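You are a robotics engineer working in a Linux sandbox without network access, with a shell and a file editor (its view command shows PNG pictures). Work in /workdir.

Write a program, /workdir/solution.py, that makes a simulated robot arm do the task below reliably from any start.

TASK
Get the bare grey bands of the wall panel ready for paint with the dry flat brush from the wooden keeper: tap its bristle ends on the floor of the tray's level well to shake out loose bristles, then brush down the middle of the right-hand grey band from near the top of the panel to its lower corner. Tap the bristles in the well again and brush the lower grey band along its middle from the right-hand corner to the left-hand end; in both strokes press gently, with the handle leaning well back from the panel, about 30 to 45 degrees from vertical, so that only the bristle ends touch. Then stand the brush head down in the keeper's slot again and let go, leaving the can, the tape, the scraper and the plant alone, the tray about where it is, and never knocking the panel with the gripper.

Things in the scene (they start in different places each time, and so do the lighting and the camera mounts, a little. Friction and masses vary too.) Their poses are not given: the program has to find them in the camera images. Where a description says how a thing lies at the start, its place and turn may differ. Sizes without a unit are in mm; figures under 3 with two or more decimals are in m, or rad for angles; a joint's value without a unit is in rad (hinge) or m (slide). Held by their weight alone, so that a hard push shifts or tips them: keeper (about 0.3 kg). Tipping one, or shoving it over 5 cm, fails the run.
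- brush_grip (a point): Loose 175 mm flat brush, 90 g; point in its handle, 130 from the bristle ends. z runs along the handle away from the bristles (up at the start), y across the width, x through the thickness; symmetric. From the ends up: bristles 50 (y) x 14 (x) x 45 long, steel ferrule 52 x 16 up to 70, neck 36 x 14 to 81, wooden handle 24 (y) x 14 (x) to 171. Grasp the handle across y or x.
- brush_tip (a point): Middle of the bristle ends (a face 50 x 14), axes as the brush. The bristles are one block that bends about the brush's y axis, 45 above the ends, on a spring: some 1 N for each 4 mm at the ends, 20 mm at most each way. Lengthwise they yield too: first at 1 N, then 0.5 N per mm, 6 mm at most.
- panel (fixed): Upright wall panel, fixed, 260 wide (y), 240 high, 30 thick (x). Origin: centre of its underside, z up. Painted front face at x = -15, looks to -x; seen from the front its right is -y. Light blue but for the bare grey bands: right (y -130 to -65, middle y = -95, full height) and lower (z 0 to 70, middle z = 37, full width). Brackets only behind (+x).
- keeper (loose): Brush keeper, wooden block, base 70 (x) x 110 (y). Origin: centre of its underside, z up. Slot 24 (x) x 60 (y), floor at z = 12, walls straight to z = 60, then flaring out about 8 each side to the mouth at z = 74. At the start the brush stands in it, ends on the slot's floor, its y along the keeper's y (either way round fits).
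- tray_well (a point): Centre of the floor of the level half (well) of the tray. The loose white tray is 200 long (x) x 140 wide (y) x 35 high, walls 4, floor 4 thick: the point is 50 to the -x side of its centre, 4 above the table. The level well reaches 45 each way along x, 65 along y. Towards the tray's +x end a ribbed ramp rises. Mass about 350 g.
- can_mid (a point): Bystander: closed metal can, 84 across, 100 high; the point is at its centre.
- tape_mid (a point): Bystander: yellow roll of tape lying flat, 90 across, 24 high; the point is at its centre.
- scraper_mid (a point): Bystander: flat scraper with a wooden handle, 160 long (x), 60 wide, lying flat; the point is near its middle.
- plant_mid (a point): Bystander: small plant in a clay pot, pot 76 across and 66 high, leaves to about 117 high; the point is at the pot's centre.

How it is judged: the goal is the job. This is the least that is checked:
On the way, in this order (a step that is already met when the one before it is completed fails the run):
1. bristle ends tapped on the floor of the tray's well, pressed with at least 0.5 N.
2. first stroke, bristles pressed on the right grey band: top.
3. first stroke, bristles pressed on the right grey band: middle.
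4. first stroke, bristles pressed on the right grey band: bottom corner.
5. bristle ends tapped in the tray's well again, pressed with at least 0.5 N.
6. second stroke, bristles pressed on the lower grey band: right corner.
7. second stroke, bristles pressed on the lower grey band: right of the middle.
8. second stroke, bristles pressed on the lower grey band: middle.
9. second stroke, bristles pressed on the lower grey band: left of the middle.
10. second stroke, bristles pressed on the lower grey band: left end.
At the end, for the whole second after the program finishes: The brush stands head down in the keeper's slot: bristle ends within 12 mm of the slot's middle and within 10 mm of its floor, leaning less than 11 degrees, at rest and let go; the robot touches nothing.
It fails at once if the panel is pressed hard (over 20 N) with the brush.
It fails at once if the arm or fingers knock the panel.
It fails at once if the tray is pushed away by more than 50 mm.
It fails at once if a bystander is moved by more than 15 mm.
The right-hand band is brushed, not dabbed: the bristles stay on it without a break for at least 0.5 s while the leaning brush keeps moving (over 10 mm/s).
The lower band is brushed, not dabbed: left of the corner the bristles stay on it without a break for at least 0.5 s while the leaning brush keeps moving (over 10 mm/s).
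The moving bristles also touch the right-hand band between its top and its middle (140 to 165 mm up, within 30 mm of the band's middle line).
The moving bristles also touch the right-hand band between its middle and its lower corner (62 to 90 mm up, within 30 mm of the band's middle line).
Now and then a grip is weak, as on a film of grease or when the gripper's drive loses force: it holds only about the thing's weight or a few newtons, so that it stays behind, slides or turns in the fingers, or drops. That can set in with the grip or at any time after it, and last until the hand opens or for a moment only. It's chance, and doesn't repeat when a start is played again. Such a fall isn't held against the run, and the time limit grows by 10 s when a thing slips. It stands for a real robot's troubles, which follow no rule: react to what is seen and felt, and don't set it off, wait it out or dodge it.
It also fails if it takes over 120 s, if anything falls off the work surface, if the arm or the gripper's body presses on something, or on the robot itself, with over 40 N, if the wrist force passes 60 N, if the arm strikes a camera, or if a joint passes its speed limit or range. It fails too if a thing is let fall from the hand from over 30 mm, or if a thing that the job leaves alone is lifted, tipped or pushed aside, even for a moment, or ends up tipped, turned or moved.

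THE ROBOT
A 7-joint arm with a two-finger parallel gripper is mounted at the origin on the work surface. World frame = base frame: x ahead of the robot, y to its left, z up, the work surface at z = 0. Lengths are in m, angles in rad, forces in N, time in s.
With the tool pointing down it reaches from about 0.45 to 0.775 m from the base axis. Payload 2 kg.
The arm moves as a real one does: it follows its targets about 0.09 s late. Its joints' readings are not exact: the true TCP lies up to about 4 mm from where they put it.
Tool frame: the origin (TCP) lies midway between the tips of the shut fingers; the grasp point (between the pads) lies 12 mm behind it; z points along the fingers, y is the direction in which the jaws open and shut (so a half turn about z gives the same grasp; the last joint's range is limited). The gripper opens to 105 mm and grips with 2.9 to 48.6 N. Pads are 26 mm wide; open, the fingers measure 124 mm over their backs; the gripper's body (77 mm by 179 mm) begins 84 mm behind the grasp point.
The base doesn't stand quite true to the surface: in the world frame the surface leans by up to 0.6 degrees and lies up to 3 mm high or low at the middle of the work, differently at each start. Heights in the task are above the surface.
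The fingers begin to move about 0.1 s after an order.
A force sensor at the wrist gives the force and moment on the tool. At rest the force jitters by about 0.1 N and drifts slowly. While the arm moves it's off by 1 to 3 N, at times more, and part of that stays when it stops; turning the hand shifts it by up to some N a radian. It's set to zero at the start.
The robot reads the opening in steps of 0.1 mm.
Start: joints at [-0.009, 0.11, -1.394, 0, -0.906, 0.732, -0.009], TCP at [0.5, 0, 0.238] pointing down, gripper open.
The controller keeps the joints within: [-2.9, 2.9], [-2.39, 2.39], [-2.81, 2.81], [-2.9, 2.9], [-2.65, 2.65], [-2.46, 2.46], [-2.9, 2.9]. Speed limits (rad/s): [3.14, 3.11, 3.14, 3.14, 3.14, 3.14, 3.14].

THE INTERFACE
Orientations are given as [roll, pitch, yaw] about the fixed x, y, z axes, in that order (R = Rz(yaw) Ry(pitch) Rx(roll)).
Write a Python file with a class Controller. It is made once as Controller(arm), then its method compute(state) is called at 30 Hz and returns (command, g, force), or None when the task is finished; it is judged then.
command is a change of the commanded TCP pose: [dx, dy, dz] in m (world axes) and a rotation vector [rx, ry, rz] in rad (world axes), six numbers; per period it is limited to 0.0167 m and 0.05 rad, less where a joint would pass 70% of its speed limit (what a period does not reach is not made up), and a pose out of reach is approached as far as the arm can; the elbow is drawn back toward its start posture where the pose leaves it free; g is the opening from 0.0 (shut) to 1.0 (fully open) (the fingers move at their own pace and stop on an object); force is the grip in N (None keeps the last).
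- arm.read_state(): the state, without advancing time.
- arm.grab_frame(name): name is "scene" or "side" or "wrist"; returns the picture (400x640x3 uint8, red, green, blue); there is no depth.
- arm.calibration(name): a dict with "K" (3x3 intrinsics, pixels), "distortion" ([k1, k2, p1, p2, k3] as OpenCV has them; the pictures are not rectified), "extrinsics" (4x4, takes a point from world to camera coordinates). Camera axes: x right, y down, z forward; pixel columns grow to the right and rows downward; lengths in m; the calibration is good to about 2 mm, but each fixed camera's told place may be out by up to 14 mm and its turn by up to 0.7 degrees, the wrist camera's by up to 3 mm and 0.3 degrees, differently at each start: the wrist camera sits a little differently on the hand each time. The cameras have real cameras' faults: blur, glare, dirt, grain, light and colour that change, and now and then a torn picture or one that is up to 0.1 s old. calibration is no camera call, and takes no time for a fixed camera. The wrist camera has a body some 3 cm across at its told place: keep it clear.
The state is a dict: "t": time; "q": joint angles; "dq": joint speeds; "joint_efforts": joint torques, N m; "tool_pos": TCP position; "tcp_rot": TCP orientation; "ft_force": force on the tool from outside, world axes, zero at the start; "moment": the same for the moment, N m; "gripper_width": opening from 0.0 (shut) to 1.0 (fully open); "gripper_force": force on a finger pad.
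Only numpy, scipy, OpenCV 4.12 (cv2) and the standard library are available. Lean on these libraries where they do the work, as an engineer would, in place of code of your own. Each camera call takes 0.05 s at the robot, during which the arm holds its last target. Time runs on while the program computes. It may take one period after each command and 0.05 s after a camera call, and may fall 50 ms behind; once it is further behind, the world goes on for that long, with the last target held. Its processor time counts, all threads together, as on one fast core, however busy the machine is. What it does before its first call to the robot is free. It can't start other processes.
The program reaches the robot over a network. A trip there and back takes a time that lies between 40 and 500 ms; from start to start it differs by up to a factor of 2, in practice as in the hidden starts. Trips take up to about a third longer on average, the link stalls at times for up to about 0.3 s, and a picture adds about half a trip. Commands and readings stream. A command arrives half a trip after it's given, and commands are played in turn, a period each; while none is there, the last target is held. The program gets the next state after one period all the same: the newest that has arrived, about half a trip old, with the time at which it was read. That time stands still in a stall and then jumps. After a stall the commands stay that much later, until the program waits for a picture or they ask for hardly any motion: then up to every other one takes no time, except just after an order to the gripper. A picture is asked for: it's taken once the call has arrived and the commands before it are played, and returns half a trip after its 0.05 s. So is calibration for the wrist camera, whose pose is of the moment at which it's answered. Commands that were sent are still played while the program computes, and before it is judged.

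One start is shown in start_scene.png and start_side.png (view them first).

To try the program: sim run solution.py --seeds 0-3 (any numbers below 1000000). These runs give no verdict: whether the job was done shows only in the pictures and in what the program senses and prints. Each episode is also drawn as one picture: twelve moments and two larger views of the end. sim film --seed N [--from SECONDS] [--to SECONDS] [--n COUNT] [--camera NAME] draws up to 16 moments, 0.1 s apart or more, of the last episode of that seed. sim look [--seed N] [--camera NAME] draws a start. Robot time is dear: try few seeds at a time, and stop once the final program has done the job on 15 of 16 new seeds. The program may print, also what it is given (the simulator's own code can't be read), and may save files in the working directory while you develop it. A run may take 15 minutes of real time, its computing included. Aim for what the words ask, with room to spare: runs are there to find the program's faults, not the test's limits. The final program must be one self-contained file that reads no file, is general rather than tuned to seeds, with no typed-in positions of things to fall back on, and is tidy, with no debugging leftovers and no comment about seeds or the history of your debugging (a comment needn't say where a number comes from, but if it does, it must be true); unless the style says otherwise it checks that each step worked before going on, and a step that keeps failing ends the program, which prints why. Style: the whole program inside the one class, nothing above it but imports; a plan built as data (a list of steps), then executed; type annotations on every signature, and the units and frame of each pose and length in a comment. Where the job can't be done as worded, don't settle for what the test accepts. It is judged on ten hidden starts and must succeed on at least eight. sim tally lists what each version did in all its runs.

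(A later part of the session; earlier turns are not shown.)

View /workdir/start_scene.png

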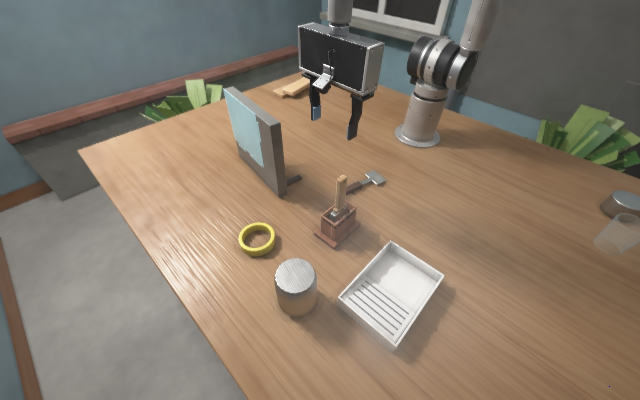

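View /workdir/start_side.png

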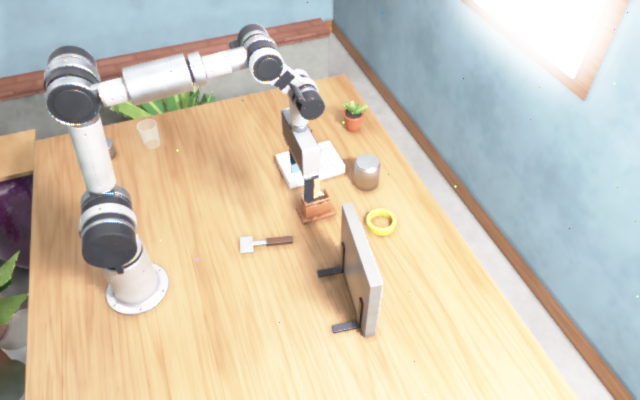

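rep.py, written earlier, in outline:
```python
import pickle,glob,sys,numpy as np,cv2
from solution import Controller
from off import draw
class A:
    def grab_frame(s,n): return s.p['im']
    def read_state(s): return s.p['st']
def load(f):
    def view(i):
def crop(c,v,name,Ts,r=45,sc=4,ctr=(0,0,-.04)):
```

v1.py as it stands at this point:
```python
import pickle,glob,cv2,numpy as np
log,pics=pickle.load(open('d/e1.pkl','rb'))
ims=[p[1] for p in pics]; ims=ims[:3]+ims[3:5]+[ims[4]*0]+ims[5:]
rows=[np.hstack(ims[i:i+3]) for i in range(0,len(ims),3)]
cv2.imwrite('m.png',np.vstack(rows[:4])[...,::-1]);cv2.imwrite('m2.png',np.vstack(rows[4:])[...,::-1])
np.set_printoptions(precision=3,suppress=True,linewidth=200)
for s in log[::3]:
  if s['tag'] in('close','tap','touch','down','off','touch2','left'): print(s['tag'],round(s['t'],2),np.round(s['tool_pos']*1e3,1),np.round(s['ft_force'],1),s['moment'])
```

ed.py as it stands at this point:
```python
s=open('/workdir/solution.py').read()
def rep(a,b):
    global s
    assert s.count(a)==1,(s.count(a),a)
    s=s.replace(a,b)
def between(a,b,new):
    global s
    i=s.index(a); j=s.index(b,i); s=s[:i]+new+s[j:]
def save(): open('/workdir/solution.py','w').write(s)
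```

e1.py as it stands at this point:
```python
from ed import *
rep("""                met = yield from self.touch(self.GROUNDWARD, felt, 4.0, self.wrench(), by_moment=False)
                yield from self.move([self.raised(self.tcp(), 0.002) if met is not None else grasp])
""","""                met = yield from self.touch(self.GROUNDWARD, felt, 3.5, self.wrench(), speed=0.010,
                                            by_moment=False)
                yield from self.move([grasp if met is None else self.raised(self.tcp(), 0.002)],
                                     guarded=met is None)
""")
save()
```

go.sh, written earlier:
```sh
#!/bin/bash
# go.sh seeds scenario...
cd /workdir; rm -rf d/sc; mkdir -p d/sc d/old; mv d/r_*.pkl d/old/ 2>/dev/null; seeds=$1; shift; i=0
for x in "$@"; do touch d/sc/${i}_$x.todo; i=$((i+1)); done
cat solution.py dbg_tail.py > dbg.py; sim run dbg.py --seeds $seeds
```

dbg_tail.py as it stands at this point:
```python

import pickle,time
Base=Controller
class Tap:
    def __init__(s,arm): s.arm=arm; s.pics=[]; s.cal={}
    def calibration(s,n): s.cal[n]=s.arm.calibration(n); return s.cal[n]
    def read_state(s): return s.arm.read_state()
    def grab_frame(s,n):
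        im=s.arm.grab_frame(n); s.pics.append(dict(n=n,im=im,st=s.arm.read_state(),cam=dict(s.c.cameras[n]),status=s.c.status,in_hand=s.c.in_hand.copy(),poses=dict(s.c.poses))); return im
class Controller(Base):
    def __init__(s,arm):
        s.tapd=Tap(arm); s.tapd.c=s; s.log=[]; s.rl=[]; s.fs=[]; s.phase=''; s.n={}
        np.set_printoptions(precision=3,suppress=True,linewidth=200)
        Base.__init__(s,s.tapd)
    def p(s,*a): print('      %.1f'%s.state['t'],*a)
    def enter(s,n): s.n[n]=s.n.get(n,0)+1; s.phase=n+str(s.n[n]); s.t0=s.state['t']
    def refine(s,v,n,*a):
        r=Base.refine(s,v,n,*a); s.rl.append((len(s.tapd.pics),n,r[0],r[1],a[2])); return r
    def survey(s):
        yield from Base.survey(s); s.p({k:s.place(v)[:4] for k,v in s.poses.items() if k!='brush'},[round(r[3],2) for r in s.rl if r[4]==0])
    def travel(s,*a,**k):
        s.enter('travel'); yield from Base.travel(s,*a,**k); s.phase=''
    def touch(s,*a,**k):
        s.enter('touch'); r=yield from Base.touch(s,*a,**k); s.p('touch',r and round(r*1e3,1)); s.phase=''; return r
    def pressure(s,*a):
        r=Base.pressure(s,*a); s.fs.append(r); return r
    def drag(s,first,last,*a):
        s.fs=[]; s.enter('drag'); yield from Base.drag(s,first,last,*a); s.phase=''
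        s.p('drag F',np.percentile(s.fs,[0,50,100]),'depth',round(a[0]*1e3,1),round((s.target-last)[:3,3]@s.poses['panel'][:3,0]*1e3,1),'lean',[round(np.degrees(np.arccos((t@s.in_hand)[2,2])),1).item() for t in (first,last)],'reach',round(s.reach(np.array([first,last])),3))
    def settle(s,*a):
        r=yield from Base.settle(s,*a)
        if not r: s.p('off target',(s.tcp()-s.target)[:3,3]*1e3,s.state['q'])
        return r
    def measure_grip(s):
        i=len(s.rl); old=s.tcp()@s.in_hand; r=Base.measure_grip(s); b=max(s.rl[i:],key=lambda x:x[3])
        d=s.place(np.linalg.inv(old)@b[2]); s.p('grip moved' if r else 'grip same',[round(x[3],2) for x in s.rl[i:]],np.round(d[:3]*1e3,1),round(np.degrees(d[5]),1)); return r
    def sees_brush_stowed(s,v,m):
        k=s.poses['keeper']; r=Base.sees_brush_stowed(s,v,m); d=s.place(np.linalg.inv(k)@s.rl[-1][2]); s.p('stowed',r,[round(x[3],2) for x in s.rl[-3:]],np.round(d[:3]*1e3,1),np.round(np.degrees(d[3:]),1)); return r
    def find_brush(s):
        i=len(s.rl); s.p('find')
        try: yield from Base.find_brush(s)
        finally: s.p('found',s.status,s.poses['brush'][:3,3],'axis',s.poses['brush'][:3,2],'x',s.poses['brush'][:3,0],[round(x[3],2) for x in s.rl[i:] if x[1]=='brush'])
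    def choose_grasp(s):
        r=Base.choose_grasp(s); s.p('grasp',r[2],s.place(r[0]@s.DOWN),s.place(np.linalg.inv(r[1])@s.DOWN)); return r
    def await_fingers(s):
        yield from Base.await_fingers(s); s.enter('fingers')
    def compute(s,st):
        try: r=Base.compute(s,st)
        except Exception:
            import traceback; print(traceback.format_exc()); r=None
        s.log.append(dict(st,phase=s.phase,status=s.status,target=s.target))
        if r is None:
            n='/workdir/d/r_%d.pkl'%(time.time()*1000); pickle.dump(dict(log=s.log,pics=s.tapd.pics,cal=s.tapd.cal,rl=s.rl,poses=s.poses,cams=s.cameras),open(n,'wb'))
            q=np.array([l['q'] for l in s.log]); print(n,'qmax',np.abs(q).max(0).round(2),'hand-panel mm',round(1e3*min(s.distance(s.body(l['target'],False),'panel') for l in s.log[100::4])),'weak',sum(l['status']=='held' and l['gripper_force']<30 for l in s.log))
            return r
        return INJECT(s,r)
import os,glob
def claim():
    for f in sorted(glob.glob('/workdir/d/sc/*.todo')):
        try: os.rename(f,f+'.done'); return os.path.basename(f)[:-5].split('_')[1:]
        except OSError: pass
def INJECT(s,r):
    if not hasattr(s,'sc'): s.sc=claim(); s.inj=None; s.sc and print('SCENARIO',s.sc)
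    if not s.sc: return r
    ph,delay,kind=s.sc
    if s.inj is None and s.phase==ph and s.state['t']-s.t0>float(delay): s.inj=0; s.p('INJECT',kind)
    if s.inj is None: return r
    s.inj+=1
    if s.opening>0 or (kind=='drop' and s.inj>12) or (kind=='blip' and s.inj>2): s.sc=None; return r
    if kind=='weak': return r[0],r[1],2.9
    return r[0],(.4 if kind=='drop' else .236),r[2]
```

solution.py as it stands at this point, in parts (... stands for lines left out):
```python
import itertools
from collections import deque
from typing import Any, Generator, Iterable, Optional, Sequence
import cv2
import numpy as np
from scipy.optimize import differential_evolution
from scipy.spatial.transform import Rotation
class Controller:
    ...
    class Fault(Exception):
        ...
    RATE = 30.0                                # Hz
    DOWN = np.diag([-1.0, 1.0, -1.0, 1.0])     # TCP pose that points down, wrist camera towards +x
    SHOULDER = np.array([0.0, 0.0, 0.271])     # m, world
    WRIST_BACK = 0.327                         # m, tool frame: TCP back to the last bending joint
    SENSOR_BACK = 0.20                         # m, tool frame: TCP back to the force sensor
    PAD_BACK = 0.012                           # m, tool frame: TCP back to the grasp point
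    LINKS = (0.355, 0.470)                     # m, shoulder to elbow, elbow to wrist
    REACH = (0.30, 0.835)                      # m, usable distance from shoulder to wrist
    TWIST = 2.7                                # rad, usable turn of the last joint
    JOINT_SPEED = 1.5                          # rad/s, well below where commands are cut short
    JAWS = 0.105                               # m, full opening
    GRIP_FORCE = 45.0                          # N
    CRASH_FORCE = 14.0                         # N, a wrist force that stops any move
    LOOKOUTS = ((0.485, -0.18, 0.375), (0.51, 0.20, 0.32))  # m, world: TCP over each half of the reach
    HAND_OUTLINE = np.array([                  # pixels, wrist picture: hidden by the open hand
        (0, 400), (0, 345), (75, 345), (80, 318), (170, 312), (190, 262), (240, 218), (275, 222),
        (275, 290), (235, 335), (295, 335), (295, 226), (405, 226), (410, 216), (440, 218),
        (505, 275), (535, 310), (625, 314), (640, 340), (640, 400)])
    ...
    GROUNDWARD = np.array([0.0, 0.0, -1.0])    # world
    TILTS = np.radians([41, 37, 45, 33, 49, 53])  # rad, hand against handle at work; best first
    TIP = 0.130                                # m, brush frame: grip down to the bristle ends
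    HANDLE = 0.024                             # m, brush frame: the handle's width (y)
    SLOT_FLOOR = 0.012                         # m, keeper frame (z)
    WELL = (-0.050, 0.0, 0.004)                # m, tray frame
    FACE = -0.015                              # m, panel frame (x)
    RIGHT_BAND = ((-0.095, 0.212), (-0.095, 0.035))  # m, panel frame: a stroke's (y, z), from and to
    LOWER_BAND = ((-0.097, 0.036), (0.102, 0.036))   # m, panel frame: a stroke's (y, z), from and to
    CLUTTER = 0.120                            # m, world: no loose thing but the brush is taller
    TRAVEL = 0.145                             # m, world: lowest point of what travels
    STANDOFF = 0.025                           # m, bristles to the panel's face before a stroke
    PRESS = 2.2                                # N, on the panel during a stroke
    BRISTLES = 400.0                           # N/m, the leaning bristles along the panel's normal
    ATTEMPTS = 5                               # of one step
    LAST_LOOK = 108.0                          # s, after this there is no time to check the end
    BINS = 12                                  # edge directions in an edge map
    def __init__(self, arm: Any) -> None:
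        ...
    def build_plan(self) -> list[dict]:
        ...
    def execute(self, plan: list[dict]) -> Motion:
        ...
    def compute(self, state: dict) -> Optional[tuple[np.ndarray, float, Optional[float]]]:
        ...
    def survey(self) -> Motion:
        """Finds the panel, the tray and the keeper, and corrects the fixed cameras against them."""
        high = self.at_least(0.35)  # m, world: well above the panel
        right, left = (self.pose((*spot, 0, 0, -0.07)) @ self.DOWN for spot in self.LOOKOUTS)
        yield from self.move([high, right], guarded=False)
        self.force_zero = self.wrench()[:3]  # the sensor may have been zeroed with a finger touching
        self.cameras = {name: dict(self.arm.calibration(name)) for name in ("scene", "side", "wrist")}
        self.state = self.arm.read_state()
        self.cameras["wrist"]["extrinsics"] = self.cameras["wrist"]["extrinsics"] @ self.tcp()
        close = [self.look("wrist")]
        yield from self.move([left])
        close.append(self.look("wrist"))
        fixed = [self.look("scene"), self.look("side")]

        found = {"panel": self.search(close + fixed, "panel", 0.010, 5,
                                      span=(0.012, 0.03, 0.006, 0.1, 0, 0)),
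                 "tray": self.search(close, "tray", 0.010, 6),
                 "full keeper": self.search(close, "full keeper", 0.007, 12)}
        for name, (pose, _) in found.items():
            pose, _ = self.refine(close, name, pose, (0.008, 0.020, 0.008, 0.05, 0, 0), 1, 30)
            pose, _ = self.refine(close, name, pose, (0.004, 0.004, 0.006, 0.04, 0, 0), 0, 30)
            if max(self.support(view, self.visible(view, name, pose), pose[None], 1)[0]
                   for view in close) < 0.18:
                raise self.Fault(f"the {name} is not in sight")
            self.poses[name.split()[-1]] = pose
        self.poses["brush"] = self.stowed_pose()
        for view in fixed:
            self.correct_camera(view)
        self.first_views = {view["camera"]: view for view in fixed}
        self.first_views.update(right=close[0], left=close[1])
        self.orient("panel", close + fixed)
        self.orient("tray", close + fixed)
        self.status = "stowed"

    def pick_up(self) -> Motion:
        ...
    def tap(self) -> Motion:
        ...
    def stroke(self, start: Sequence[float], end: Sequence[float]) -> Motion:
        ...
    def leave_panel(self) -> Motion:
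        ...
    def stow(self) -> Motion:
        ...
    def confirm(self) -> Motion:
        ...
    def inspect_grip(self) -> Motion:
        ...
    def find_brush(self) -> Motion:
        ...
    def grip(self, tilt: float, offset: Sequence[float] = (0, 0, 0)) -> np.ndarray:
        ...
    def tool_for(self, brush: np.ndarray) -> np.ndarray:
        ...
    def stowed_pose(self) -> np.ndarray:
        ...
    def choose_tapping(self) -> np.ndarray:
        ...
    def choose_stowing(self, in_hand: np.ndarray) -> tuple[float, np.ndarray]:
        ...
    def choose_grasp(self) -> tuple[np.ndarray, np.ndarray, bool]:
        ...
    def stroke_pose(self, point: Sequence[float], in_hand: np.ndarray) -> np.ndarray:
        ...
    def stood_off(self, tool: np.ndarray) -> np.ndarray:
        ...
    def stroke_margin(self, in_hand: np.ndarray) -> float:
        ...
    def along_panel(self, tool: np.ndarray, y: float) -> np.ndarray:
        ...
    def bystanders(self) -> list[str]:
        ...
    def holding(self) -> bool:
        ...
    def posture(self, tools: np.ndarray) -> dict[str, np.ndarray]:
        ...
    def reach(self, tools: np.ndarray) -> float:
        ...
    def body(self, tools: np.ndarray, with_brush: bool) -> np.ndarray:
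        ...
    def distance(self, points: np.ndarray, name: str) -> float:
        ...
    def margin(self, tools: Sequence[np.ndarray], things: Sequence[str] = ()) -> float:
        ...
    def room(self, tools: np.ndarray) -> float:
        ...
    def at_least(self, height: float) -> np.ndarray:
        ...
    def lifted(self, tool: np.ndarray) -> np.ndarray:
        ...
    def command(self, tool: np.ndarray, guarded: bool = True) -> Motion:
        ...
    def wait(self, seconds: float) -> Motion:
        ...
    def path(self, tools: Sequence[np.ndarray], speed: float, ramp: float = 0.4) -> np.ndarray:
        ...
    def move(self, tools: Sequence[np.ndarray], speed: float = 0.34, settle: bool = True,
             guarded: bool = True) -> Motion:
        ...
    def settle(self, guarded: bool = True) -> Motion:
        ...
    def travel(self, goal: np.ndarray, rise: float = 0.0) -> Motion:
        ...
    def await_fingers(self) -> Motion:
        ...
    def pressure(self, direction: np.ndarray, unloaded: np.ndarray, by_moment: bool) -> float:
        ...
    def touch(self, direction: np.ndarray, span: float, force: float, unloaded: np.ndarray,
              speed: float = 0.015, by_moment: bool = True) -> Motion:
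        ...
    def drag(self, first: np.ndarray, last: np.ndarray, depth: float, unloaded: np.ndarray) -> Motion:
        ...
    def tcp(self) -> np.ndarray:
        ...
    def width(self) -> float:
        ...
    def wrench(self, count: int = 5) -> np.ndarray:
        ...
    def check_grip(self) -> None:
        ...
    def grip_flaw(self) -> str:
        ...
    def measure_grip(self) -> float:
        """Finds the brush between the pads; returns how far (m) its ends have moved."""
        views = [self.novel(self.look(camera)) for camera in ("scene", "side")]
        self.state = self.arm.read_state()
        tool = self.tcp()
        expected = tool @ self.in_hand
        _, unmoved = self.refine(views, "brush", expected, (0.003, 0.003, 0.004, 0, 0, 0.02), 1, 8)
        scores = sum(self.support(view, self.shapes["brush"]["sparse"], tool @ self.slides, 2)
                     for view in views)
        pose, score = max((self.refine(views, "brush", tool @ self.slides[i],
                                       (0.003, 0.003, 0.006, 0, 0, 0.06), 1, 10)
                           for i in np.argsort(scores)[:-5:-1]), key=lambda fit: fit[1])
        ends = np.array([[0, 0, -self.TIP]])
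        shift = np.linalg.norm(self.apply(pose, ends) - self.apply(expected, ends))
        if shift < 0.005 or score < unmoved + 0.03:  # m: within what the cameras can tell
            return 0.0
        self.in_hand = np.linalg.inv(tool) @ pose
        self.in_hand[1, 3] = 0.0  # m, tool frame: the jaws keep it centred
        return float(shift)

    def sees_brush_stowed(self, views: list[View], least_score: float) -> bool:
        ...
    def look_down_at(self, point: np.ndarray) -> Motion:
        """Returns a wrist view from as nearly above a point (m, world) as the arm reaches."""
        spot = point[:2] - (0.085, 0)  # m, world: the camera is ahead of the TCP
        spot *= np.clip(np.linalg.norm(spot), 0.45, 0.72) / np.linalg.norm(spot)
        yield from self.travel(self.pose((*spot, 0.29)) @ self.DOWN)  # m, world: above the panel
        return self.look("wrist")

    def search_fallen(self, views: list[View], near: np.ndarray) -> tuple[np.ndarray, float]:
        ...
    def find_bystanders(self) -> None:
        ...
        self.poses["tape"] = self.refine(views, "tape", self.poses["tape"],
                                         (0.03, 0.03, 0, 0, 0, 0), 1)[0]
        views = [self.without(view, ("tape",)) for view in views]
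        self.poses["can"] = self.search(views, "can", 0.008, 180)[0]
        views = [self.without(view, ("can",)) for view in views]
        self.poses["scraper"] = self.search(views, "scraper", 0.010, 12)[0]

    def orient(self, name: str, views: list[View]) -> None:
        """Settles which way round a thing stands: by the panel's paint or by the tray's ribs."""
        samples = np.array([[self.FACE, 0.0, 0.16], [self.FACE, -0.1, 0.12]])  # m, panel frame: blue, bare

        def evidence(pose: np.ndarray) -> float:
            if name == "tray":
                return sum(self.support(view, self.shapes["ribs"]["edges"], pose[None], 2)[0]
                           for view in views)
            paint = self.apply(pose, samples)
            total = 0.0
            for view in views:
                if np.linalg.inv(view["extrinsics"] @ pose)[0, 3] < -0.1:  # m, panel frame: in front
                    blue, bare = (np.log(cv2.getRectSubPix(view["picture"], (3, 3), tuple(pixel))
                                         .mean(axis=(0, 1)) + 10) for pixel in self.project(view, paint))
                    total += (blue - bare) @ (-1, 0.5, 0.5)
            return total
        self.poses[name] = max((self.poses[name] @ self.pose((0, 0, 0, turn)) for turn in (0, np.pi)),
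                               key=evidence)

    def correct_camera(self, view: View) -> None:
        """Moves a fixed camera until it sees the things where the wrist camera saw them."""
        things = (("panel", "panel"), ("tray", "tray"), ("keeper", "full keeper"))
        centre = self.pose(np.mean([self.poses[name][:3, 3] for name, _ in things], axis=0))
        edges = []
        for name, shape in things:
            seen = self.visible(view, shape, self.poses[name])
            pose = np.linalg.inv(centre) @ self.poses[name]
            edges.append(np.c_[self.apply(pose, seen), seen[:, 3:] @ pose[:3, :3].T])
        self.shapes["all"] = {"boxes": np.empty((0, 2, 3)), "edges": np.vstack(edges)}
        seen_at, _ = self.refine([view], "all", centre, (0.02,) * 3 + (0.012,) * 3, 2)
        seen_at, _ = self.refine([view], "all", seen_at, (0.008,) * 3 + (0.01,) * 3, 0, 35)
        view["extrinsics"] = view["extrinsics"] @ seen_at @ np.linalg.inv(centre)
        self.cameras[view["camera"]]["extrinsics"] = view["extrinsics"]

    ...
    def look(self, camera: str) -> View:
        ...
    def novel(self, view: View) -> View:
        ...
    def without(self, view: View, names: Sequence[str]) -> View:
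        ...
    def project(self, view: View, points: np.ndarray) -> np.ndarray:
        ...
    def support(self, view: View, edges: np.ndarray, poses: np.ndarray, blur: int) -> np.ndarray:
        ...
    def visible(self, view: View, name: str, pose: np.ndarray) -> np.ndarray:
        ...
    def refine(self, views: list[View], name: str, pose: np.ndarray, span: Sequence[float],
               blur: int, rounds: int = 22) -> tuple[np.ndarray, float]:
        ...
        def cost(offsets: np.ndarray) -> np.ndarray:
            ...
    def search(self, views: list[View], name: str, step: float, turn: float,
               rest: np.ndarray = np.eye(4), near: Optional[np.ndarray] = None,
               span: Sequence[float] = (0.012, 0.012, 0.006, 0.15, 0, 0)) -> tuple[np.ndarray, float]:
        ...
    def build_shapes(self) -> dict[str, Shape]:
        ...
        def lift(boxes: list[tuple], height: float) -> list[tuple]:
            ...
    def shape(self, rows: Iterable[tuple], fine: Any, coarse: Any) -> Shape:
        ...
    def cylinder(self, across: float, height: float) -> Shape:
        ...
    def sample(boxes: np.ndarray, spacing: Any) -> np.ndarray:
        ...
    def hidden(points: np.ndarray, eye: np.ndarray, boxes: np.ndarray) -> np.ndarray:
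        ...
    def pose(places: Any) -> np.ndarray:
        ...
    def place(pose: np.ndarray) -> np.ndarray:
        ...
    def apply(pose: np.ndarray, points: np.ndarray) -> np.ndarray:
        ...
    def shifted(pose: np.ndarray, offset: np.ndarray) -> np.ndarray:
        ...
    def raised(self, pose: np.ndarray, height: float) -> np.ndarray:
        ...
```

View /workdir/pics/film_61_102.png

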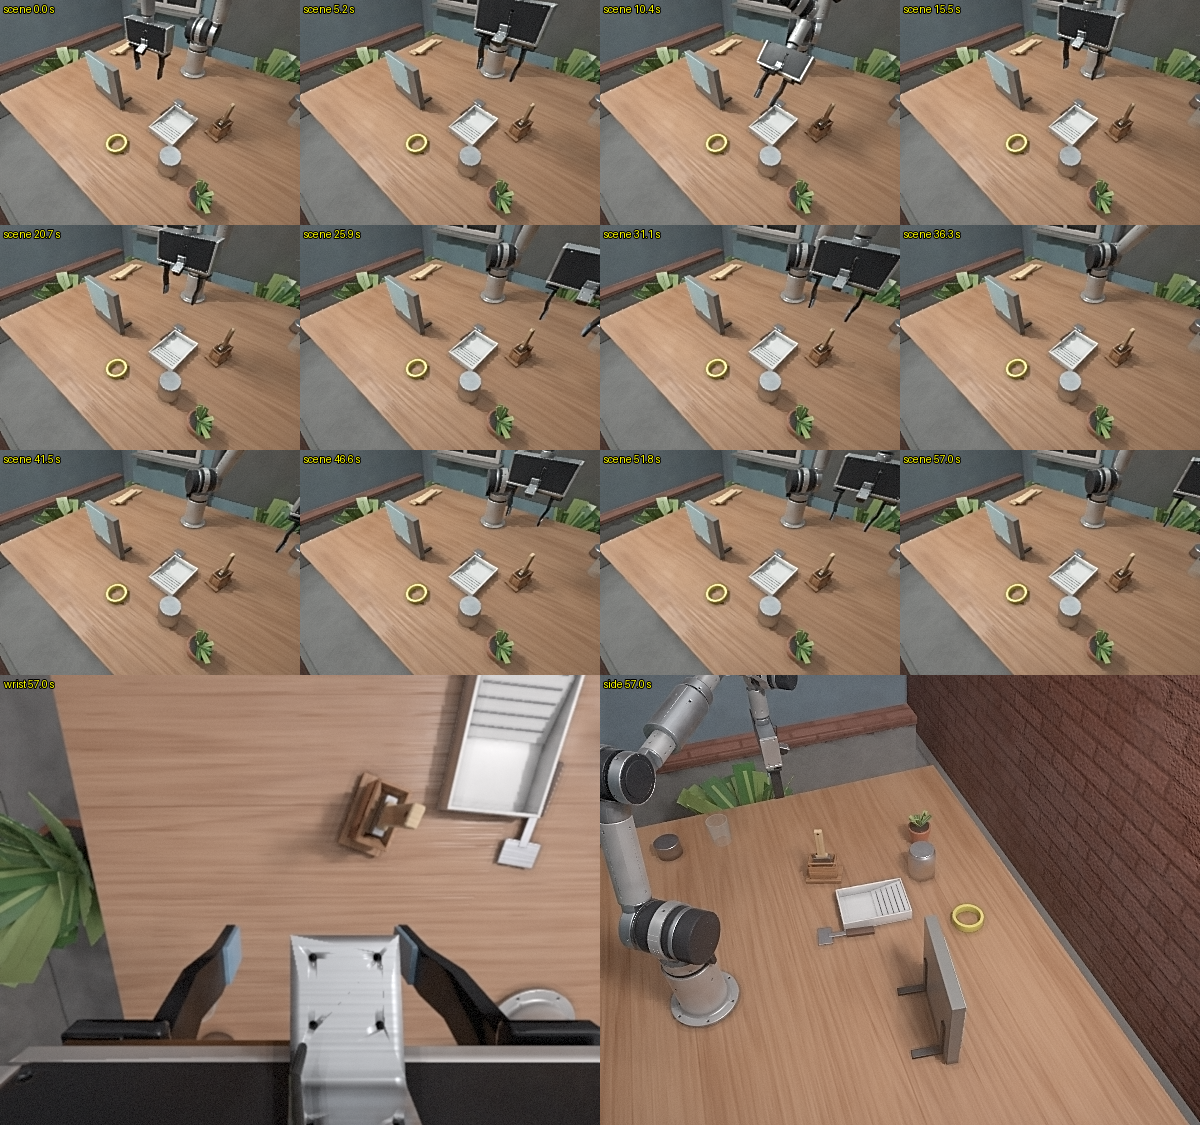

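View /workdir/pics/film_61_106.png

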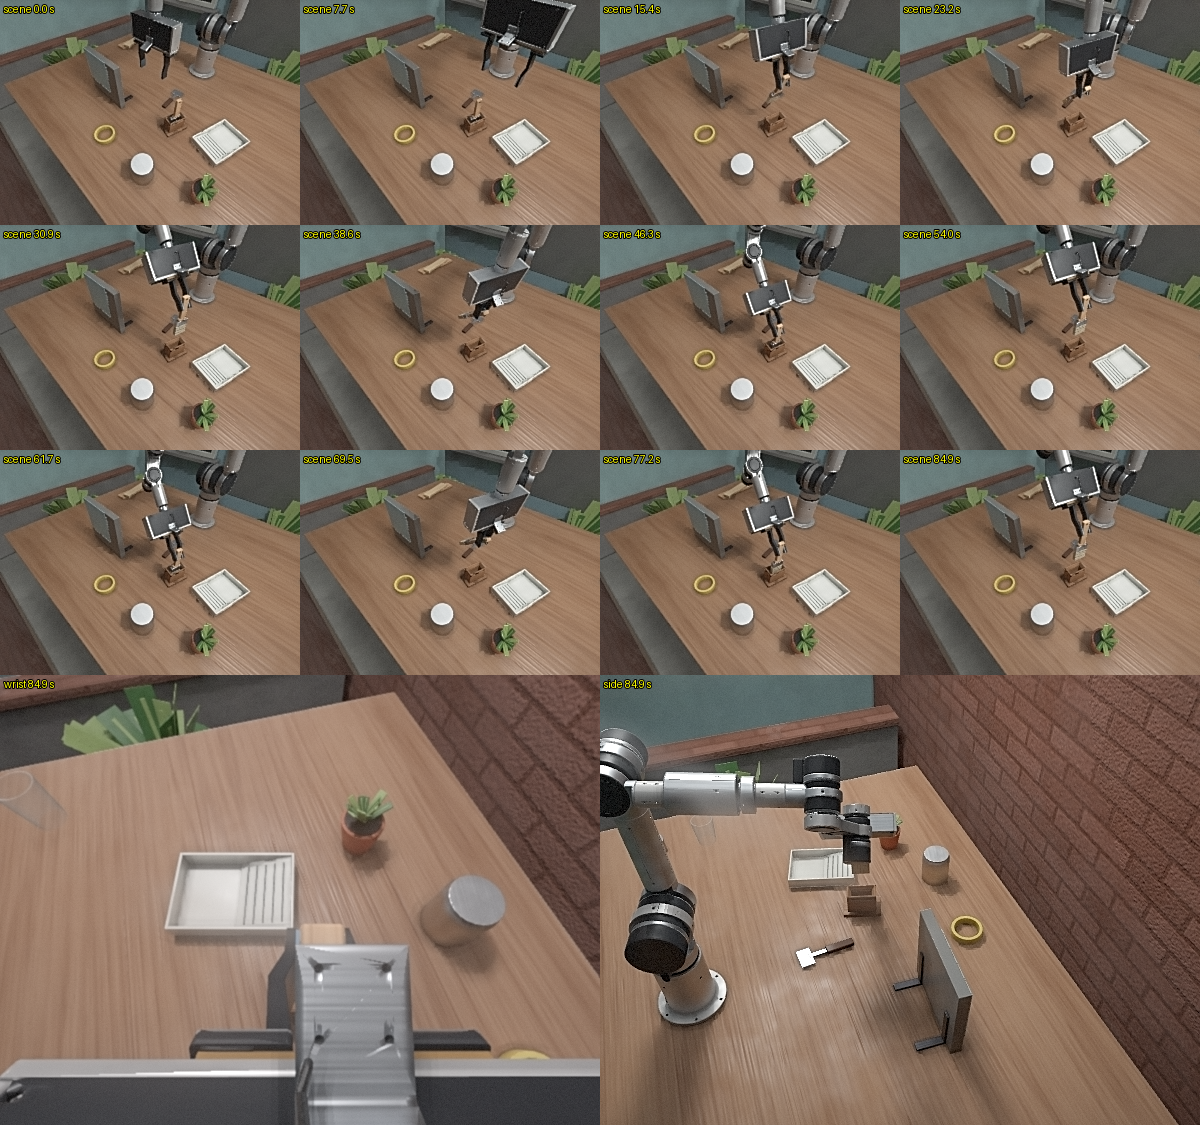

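```bash
cd /workdir && sed -i "s/^        s.log.append(dict(st,phase/        if os.path.exists('\/workdir\/d\/stop') and st['t']>float(open('\/workdir\/d\/stop').read()): r=None\n&/" dbg_tail.py && echo 20 > d/stop && ./go.sh 102,106; cat off.py; ls d/p2_* d/old | wc -l
```

```text
seed 102: ran (22.19 s, 7.03 s of it while the program computed)
  peaks (forces smoothed over 0.04 s; joint_speed as a share of its limit): {'wrist_N': 2.1, 'joint_speed': 0.53}
  printed:
          5.2 {'panel': array([ 0.552, -0.255, -0.006,  3.   ]), 'tray': array([ 0.506,  0.157, -0.006, -0.092]), 'keeper': array([ 0.577,  0.133, -0.012,  3.083])} [0.42, 0.5, 0.22, 0.35, 0.35]
      5.2 s  done: survey the table
          5.2 grasp True [ 0.585  0.133  0.121 -0.059  0.    -0.716] [ 0.008 -0.    -0.009 -0.     0.    -0.716]
     11.2 s  take the brush: the fingers missed the handle
          11.2 find
          14.2 stowed False [0.19, 0.22, 0.15] [ 0.3  4.9 13.8] [-1.5  3.7 -0.6]
          14.2 stowed False [0.19, 0.22, 0.15] [ 0.3  4.9 13.8] [-1.5  3.7 -0.6]
    /workdir/d/r_1799221622677.pkl qmax [0.45 0.17 2.09 0.67 0.96 0.94 0.99] hand-panel mm 171 weak 0
          20.6 found lost [0.552 0.3   0.093] axis [-0.184 -0.704  0.686] x [-0.083 -0.684 -0.725] [0.1, 0.07, 0.08, 0.09, 0.13, 0.14, 0.12, 0.13, 0.13, 0.11, 0.08, 0.06, 0.14, 0.13, 0.13, 0.15, 0.17, 0.16, 0.13, 0.16, 0.1, 0.1, 0.08, 0.09]
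seed 106: ran (22.14 s, 3.04 s of it while the program computed)
  peaks (forces smoothed over 0.04 s; joint_speed as a share of its limit): {'wrist_N': 2.62, 'joint_speed': 0.49}
  printed:
          5.2 {'panel': array([ 0.58 , -0.252, -0.001,  3.074]), 'tray': array([ 0.44 ,  0.346,  0.002, -0.321]), 'keeper': array([0.508, 0.148, 0.001, 1.279])} [0.38, 0.43, 0.39, 0.47, 0.42]
      5.2 s  done: survey the table
          5.2 grasp True [ 0.51   0.156  0.134  1.279  0.    -0.716] [ 0.008 -0.    -0.009 -0.     0.    -0.716]
          15.0 grip moved [0.2, 0.26, 0.15, 0.16, 0.26] [-37.5  -2.6  26.9] -50.5
     15.0 s  take the brush: the brush has moved too far in the fingers
          17.7 grip moved [0.1, 0.26, 0.26, 0.26, 0.26] [  2.2  -0.8 -41. ] 51.7
          20.5 grip moved [0.17, 0.24, 0.24, 0.22, 0.21] [-31.3   3.1  24.9] -50.1
    /workdir/d/r_1799221618054.pkl qmax [0.39 0.29 1.85 0.77 0.95 0.94 1.82] hand-panel mm 100 weak 0
seed 102 drawn, picture: /workdir/pics/film_63_102.png
seed 106 drawn, picture: /workdir/pics/film_63_106.png
2 run
import pickle,glob,time,sys,numpy as np,cv2
from solution import Controller
np.set_printoptions(precision=3,suppress=True,linewidth=200)
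class Arm:
    def __init__(s,pics): s.pics=pics;s.i=-1
    def grab_frame(s,n):
        s.i+=1; assert s.pics[s.i][0]==n; return s.pics[s.i][1]
    def read_state(s): return s.pics[s.i][3]
    def calibration(s,n): return next(p[2] for p in s.pics if p[0]==n)
def draw(c,v,name,T,im,col=(255,0,0),sc=1):
    e=c.visible(v,name,T);p=c.apply(v['extrinsics']@T,e)@v['K'].T;p=p[:,:2]/p[:,2:]
    for a in p: cv2.circle(im,(int((a[0]+.5)*sc),int((a[1]+.5)*sc)),1,col,-1)
def surveyed(pics,verbose=False):
    c=Controller(Arm(pics)); c.state=pics[0][3]; c.move=lambda *a,**k:iter(())
    r=c.refine
    def rf(v,n,p,s,b,*a):
        o=r(v,n,p,s,b,*a); print(' ',n,b,round(o[1],2),end=''); return o
    if verbose: c.refine=rf
    list(c.survey()); c.refine=r; return c
if __name__=='__main__':
  rows=[]
  for f in sorted(glob.glob('d/p2_*')):
    pics=pickle.load(open(f,'rb'))[1]; t=time.process_time()
    c=surveyed(pics,True); print('\n',round(time.process_time()-t,2),{k:c.place(v)[:4] for k,v in c.poses.items()})
    t,ih=c.choose_working_grasp(); print('  grasp',c.place(t@c.DOWN),c.choose_stowing(ih)[0])
    row=[]
    for k in('right','scene','side'):
        v=c.first_views[k];im=v['picture'].copy()
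        for n,s in(('panel','panel'),('tray','tray'),('keeper','full keeper')): draw(c,v,s,c.poses[n],im)
        row.append(im[:350])
    rows.append(np.hstack(row))
  cv2.imwrite('m.png',np.vstack(rows[:5])[...,::-1]);cv2.imwrite('m2.png',np.vstack(rows[5:])[...,::-1])
50
```

```bash
cd /workdir && cp d/r_1799221622677.pkl d/k102.pkl; cp d/r_1799221618054.pkl d/k106.pkl; cat > v1.py <<'E'
from rep import *
D,c,view=load('d/k102.pkl')
ims=[]
for k,v in c.first_views.items():
    im=v['picture'].copy()
    for n,s in(('panel','panel'),('tray','tray'),('keeper','full keeper')): draw(c,v,s,c.poses[n],im)
    ims.append(im)
cv2.imwrite('m2.png',np.vstack([np.hstack(ims[:2]),np.hstack(ims[2:])])[...,::-1])
for r in D['rl'][:22]: print(r[1],c.place(r[2])[:4],round(r[3],2),r[4])
grips(['d/k106.pkl'])
E
python v1.py
```

View /workdir/m2.png

View /workdir/m.png

```text
panel [ 0.551 -0.255 -0.005  2.995] 0.41 1
panel [ 0.551 -0.255 -0.005  2.999] 0.41 1
panel [ 0.551 -0.255 -0.005  3.001] 0.41 1
panel [ 0.536 -0.255 -0.006 -0.008] 0.17 1
tray [ 0.507  0.157 -0.002  3.073] 0.47 1
tray [ 0.47  -0.209 -0.003  1.437] 0.33 1
tray [ 0.502  0.158 -0.003  3.068] 0.41 1
tray [ 0.613  0.15  -0.003  3.072] 0.29 1
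full keeper [ 0.576  0.134 -0.002  3.035] 0.24 1
full keeper [ 0.564  0.137 -0.006  0.013] 0.22 1
full keeper [ 0.576  0.133 -0.003 -0.101] 0.23 1
full keeper [ 0.556  0.124 -0.006  1.568] 0.17 1
panel [ 0.551 -0.255 -0.006  3.002] 0.42 1
panel [ 0.552 -0.255 -0.006  3.   ] 0.42 0
tray [ 0.507  0.157 -0.004  3.067] 0.47 1
tray [ 0.506  0.157 -0.006  3.05 ] 0.5 0
full keeper [ 0.576  0.132 -0.009  3.043] 0.23 1
full keeper [ 0.577  0.133 -0.012  3.083] 0.22 0
all [ 0.529 -0.002 -0.02   0.012] 0.34 2
all [ 0.532  0.002 -0.016  0.005] 0.35 0
all [ 0.546 -0.    -0.025 -0.012] 0.35 2
all [ 0.542 -0.008 -0.017 -0.002] 0.35 0
```

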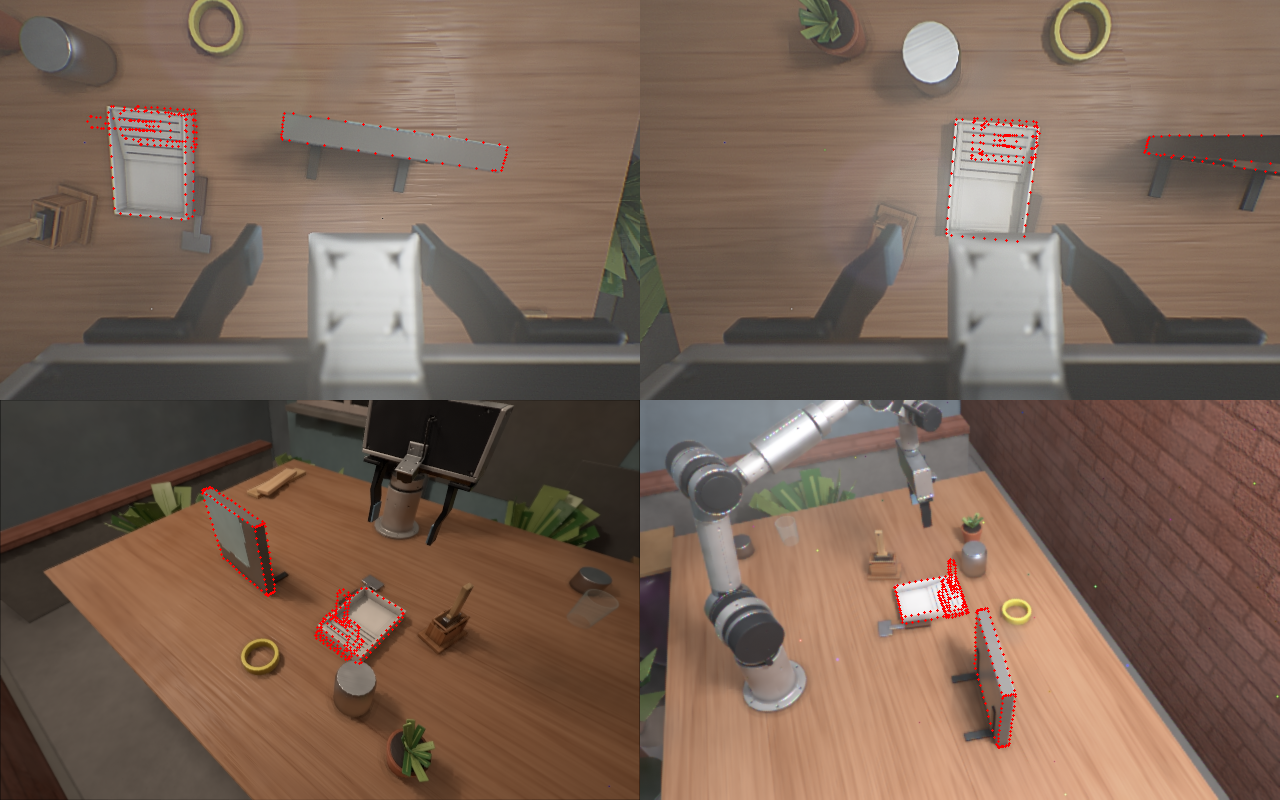

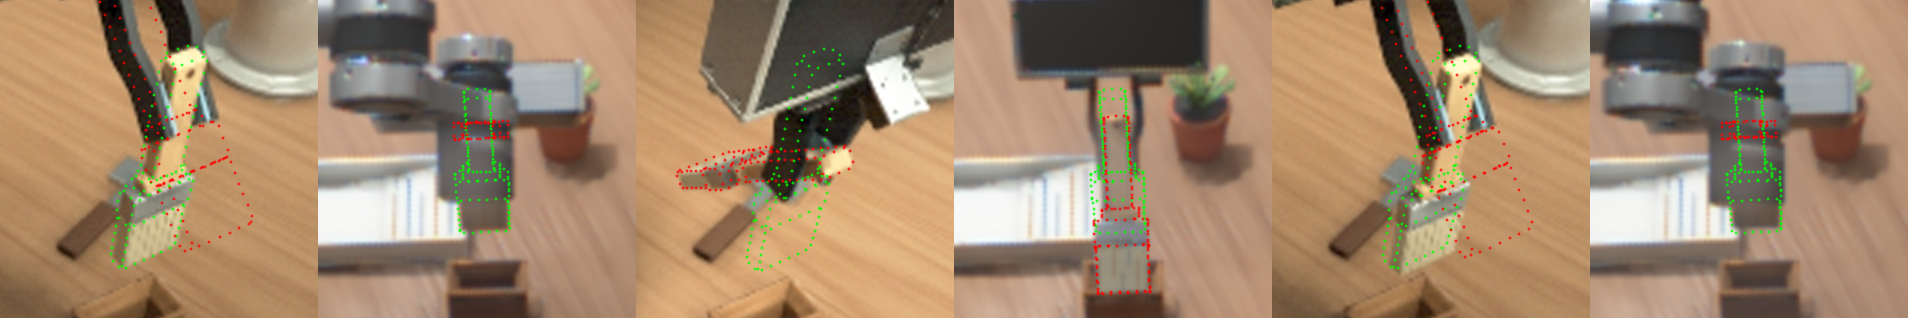

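```bash
cd /workdir && cat > g1.py <<'E'
from rep import *
import multiprocessing as mp, warnings
warnings.simplefilter('ignore')
def one(f):
    out=[]
    try: D,c,view=load(f)
    except Exception as e: return out
    for i,p in enumerate(D['pics']):
        if p['n']=='scene' and p['status'] in("held","slipped","awry") and i+1<len(D['pics']):
            rl=[r for r in D['rl'] if r[0]==i+2 and r[1]=='brush']
            if len(rl)<2: continue
            V={n:view(i+k) for k,n in enumerate(('scene','side'))}
            ih=c.in_hand.copy(); c.look=lambda n:V[n]
            rec=[]; rf=Controller.refine
            def R(*a): r=rf(c,*a); rec.append(r); return r
            c.refine=R
            sh=c.measure_grip(); del c.look,c.refine
            ends=np.array([[0,0,-.13]]); e0=c.apply(c.tcp()@ih,ends)
            d=lambda T:float(np.linalg.norm(c.apply(T,ends)-e0))
            ob=max(rl[1:],key=lambda r:r[3]); osh=d(ob[2]) if ob[3]>rl[0][3]+.03 and d(ob[2])>.005 else 0
            far=max([r[1] for r in rec[1:] if d(r[0])>.012],default=0)
            out.append((f[-10:-4],i,round(osh*1e3),round(sh*1e3),round(rec[0][1],2),round(max(r[1] for r in rec[1:]),2),round(far,2)))
    return out
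if __name__=='__main__':
    fs=sorted(glob.glob('d/old/r_*')+glob.glob('d/k1*.pkl'))
    with mp.Pool(8) as P: R=sum(P.map(one,fs,1),[])
    print(len(R)); same=[r for r in R if r[2]==0]
    print('same: unmoved-far pct',np.percentile([r[4]-r[6] for r in same],[0,2,5,10,25,50]),'unmoved',np.percentile([r[4] for r in same],[0,5,50]))
    for r in R:
        if r[2] or r[3] or r[4]-r[6]<.03: print(r)
E
nproc; OMP_NUM_THREADS=1 python g1.py
```

```text
4
180
same: unmoved-far pct [-0.01   0.01   0.025  0.07   0.242  0.3  ] unmoved [0.2  0.22 0.31]
('d/k106', 4, 99, 99, 0.2, 0.26, 0.26)
('d/k106', 6, 101, 101, 0.1, 0.26, 0.26)
('d/k106', 8, 99, 99, 0.17, 0.24, 0.24)
('858438', 8, 21, 20, 0.21, 0.35, 0.35)
('941591', 10, 0, 0, 0.27, 0.27, 0.26)
('151763', 8, 23, 23, 0.19, 0.3, 0.3)
('151763', 15, 0, 0, 0.27, 0.25, 0.25)
('151763', 17, 16, 16, 0.27, 0.32, 0.32)
('151763', 24, 0, 0, 0.28, 0.26, 0.26)
('645127', 12, 0, 0, 0.28, 0.28, 0.26)
('955303', 8, 21, 21, 0.32, 0.43, 0.43)
('966271', 9, 0, 0, 0.36, 0.37, 0.34)
('966271', 13, 0, 0, 0.36, 0.37, 0.33)
('966271', 17, 0, 0, 0.27, 0.26, 0.26)
('997418', 18, 36, 37, 0.13, 0.28, 0.28)
('119255', 6, 0, 0, 0.21, 0.22, 0.22)
('119255', 10, 29, 29, 0.19, 0.26, 0.26)
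('119255', 26, 0, 0, 0.2, 0.21, 0.21)
('551229', 6, 29, 29, 0.18, 0.23, 0.23)
('174924', 4, 0, 0, 0.23, 0.22, 0.22)
```

```bash
cd /workdir && cat > e1.py <<'E'
from ed import *
rep("""        tool = self.tcp()
        expected = tool @ self.in_hand
""","""        tool = self.poses["hand"] = self.poses["fingers"] = self.tcp()
        views = [self.without(view, ("hand",)) for view in views]
        expected = tool @ self.in_hand
""")
save()
E
python e1.py;  OMP_NUM_THREADS=1 python g1.py; sed -i 's/self.without(view, ("hand",))/self.without(view, ("hand", "fingers"))/' solution.py;  OMP_NUM_THREADS=1 python g1.py
```

```text
180
same: unmoved-far pct [-0.01   0.     0.014  0.079  0.21   0.27 ] unmoved [0.16  0.19  0.275]
('d/k106', 4, 99, 0, 0.22, 0.22, 0)
('d/k106', 6, 101, 98, 0.03, 0.16, 0.16)
('d/k106', 8, 99, 0, 0.19, 0.2, 0)
('858438', 4, 0, 0, 0.3, 0.31, 0.28)
('858438', 8, 21, 22, 0.18, 0.3, 0.3)
('614599', 17, 0, 0, 0.3, 0.3, 0.29)
('047032', 6, 0, 0, 0.27, 0.27, 0.26)
('047032', 8, 0, 0, 0.33, 0.34, 0.33)
('151763', 8, 23, 23, 0.16, 0.27, 0.27)
('151763', 17, 16, 15, 0.25, 0.29, 0.29)
('656484', 4, 0, 0, 0.24, 0.25, 0.22)
('656484', 14, 0, 0, 0.24, 0.24, 0.22)
('955303', 8, 21, 22, 0.26, 0.39, 0.39)
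('966271', 9, 0, 0, 0.35, 0.35, 0.33)
('966271', 13, 0, 0, 0.34, 0.34, 0.33)
('966271', 15, 0, 0, 0.19, 0.21, 0.17)
('997418', 18, 36, 37, 0.12, 0.26, 0.26)
('997418', 26, 0, 0, 0.24, 0.26, 0.24)
('119255', 10, 29, 26, 0.17, 0.23, 0.23)
('436479', 4, 0, 0, 0.23, 0.24, 0.24)
('436479', 14, 0, 0, 0.23, 0.24, 0.24)
('489230', 6, 0, 0, 0.29, 0.29, 0.29)
('551229', 6, 29, 27, 0.18, 0.21, 0.21)
('174924', 10, 0, 0, 0.27, 0.28, 0.27)
180
same: unmoved-far pct [-0.01  0.    0.01  0.02  0.15  0.21] unmoved [0.09 0.13 0.22]
('d/k106', 4, 99, 0, 0.17, 0.17, 0)
('d/k106', 6, 101, 99, 0.01, 0.15, 0.15)
('d/k106', 8, 99, 0, 0.14, 0.15, 0)
('858438', 4, 0, 0, 0.24, 0.24, 0.22)
('858438', 6, 0, 0, 0.23, 0.23, 0.23)
('858438', 8, 21, 22, 0.15, 0.29, 0.29)
('596535', 18, 0, 0, 0.13, 0.13, 0.12)
('614599', 17, 0, 0, 0.24, 0.24, 0.22)
('614599', 19, 0, 0, 0.24, 0.25, 0.24)
('941591', 4, 0, 0, 0.2, 0.21, 0.21)
('047032', 8, 0, 0, 0.25, 0.26, 0.23)
('151763', 8, 23, 26, 0.11, 0.22, 0.22)
('151763', 17, 16, 17, 0.2, 0.25, 0.25)
('151763', 24, 0, 0, 0.23, 0.23, 0.21)
('151763', 26, 0, 0, 0.21, 0.22, 0.2)
('656484', 12, 0, 0, 0.2, 0.2, 0.18)
('955303', 8, 21, 22, 0.2, 0.31, 0.31)
('966271', 9, 0, 0, 0.23, 0.23, 0.23)
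('966271', 13, 0, 0, 0.23, 0.22, 0.22)
('966271', 15, 0, 0, 0.19, 0.2, 0.17)
('997418', 16, 0, 0, 0.18, 0.18, 0.17)
('997418', 18, 36, 38, 0.1, 0.22, 0.22)
('119255', 10, 29, 27, 0.14, 0.2, 0.2)
('436479', 4, 0, 0, 0.2, 0.21, 0.21)
('436479', 14, 0, 0, 0.21, 0.21, 0.21)
('489230', 6, 0, 0, 0.22, 0.23, 0.22)
('551229', 6, 29, 0, 0.12, 0.14, 0.14)
('174924', 10, 0, 0, 0.2, 0.21, 0.21)
```

```bash
cd /workdir && cat > e1.py <<'E'
from ed import *
rep('''self.poses["hand"] = self.poses["fingers"] = self.tcp()
        views = [self.without(view, ("hand", "fingers")) for view in views]
''','''self.poses["hand"] = self.tcp()
        views = [self.without(view, ("hand",)) for view in views]  # it may hide or mimic the brush
''')
between('''        found = {"panel": self.search''','''        self.first_views = {view''','''        panel, _ = self.search(close + fixed, "panel", 0.010, 5, span=(0.012, 0.03, 0.006, 0.1, 0, 0))
        self.poses["panel"] = yield from self.pin_down("panel", panel, close)
        tray, _ = self.search([self.without(view, ("panel",)) for view in close], "tray", 0.010, 6)
        self.poses["tray"] = yield from self.pin_down("tray", tray, close)
        for view in fixed:
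            self.correct_camera(view, ("panel", "tray"))
        keeper, _ = self.search([self.without(view, ("panel", "tray")) for view in close + fixed],
                                "full keeper", 0.007, 12)
        self.poses["keeper"] = yield from self.pin_down("full keeper", keeper, close)
        self.poses["brush"] = self.stowed_pose()
        for view in fixed:
            self.correct_camera(view, ("panel", "tray", "full keeper"))
''')
rep('''    def orient(self''','''    def pin_down(self, name: str, pose: np.ndarray, close: list[View]) -> Motion:
        """Returns a thing's exact pose from a rough one (both world) and the wrist views in close.

        If none of them shows the thing well, one from above it is added.
        """
        for least_score in (0.33, 0.22):
            pose, _ = self.refine(close, name, pose, (0.008, 0.020, 0.008, 0.05, 0, 0), 1, 30)
            pose, _ = self.refine(close, name, pose, (0.004, 0.004, 0.006, 0.04, 0, 0), 0, 30)
            if max(self.support(view, self.visible(view, name, pose), pose[None], 1)[0]
                   for view in close) > least_score:
                return pose
            close.append((yield from self.look_down_at(pose[:3, 3])))
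        raise self.Fault(f"the {name} is not in sight")

    def orient(self''')
between("    def correct_camera(",'''        self.shapes["all"]''','''    def correct_camera(self, view: View, names: Sequence[str]) -> None:
        """Moves a fixed camera until it sees the named things where the wrist camera saw them."""
        poses = [self.poses[name.split()[-1]] for name in names]
        centre = self.pose(np.mean(poses, axis=0)[:3, 3])
        edges = []
        for name, pose in zip(names, poses):
            seen, local = self.visible(view, name, pose), np.linalg.inv(centre) @ pose
            edges.append(np.c_[self.apply(local, seen), seen[:, 3:] @ local[:3, :3].T])
''')
rep("np.clip(np.linalg.norm(spot), 0.45, 0.72)","np.clip(np.linalg.norm(spot), 0.40, 0.72)")
save()
E
python e1.py; cat > s1.py <<'E'
from rep import *
import multiprocessing as mp, warnings,time
warnings.simplefilter('ignore')
def one(f):
    D=pickle.load(open(f,'rb'))
    if len(D['pics'])<4: return
    P=D['pics'][:4]
    class Arm:
        i=-1
        def grab_frame(s,n): s.i+=1; assert P[s.i]['n']==n; return P[s.i]['im']
        def read_state(s): return P[max(s.i,0)]['st']
        def calibration(s,n): return D['cal'][n]
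    c=Controller(Arm()); c.state=P[0]['st']; c.move=lambda *a,**k:iter(()); c.wrench=lambda *a:np.zeros(6)
    out=[]; extra=[]
    def ld(p):
        extra.append(1); return c.last[-1]; yield
    c.look_down_at=ld
    pd=c.pin_down; sr=c.search; sc=[]
    def S(*a,**k): r=sr(*a,**k); sc.append(round(r[1],2)); return r
    def PD(n,p,close):
        c.last=close; r=yield from pd(n,p,close); out.append([round(float(c.support(v,c.visible(v,n,r),r[None],1)[0]),2) for v in close[:2]]); return r
    c.pin_down=PD; c.search=S; t=time.process_time()
    try: list(c.survey())
    except c.Fault as e: return f[-10:-4],str(e),sc
    old=D['pics'][4]['poses'] if len(D['pics'])>4 else D['poses']
    return f[-10:-4],sc,out,len(extra),[round(np.linalg.norm((c.poses[n]-old[n])[:3,3])*1e3,1).item() for n in('panel','tray','keeper')],c.place(c.poses['keeper'])[:4],round(time.process_time()-t,1)
if __name__=='__main__':
    fs=sorted(glob.glob('d/old/r_*')+glob.glob('d/k1*.pkl'))
    with mp.Pool(4) as Q:
        for r in Q.map(one,fs,1): r and print(*r)
E
OMP_NUM_THREADS=1 python s1.py
```

```text
d/k102 [0.41, 0.47, 0.29] [[0.63, 0.21], [0.53, 0.4], [0.34, 0.07]] 0 [0.8, 3.0, 274.7] [ 0.401  0.344 -0.008  1.251] 6.3
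d/k106 [0.39, 0.42, 0.4] [[0.55, 0.23], [0.43, 0.39], [0.44, 0.42]] 0 [0.7, 1.6, 1.1] [0.508 0.149 0.001 1.279] 6.4
409886 the panel is not in sight [0.23]
414654 the panel is not in sight [0.24]
427342 the panel is not in sight [0.24]
436468 the panel is not in sight [0.22]
793308 the panel is not in sight [0.17]
809566 the panel is not in sight [0.24]
824490 the panel is not in sight [0.25]
858438 the panel is not in sight [0.24]
508936 the panel is not in sight [0.17]
596535 the panel is not in sight [0.25]
606512 the panel is not in sight [0.24]
614599 the panel is not in sight [0.24]
941151 the panel is not in sight [0.24]
941591 the panel is not in sight [0.21]
951426 the panel is not in sight [0.27]
965333 the panel is not in sight [0.25]
047032 the panel is not in sight [0.23]
047111 the panel is not in sight [0.25]
048560 the panel is not in sight [0.26]
151763 the panel is not in sight [0.21]
644987 the panel is not in sight [0.23]
645127 the panel is not in sight [0.25]
646587 the panel is not in sight [0.26]
656484 the panel is not in sight [0.26]
748613 the panel is not in sight [0.25]
754478 the panel is not in sight [0.22]
758146 the panel is not in sight [0.27]
785846 the panel is not in sight [0.24]
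955303 the panel is not in sight [0.26]
964159 the panel is not in sight [0.2]
966271 the panel is not in sight [0.23]
997418 the panel is not in sight [0.2]
119255 the panel is not in sight [0.17]
436479 [0.33, 0.46, 0.4] [[0.39, 0.32], [0.49, 0.42], [0.44, 0.4]] 0 [0.9, 1.6, 1.4] [ 0.645 -0.011  0.     1.17 ] 5.8
489230 [0.37, 0.48, 0.36] [[0.49, 0.14], [0.4, 0.55], [0.39, 0.39]] 0 [0.8, 1.6, 0.9] [ 0.52   0.176 -0.003  1.283] 5.4
551229 [0.43, 0.46, 0.36] [[0.58, 0.25], [0.52, 0.41], [0.38, 0.37]] 0 [1.0, 1.3, 1.5] [ 0.605  0.184 -0.01   2.123] 5.3
174924 [0.37, 0.48, 0.36] [[0.49, 0.13], [0.4, 0.55], [0.39, 0.4]] 0 [0.8, 3.7, 1.1] [ 0.52   0.177 -0.003  1.282] 5.0
```

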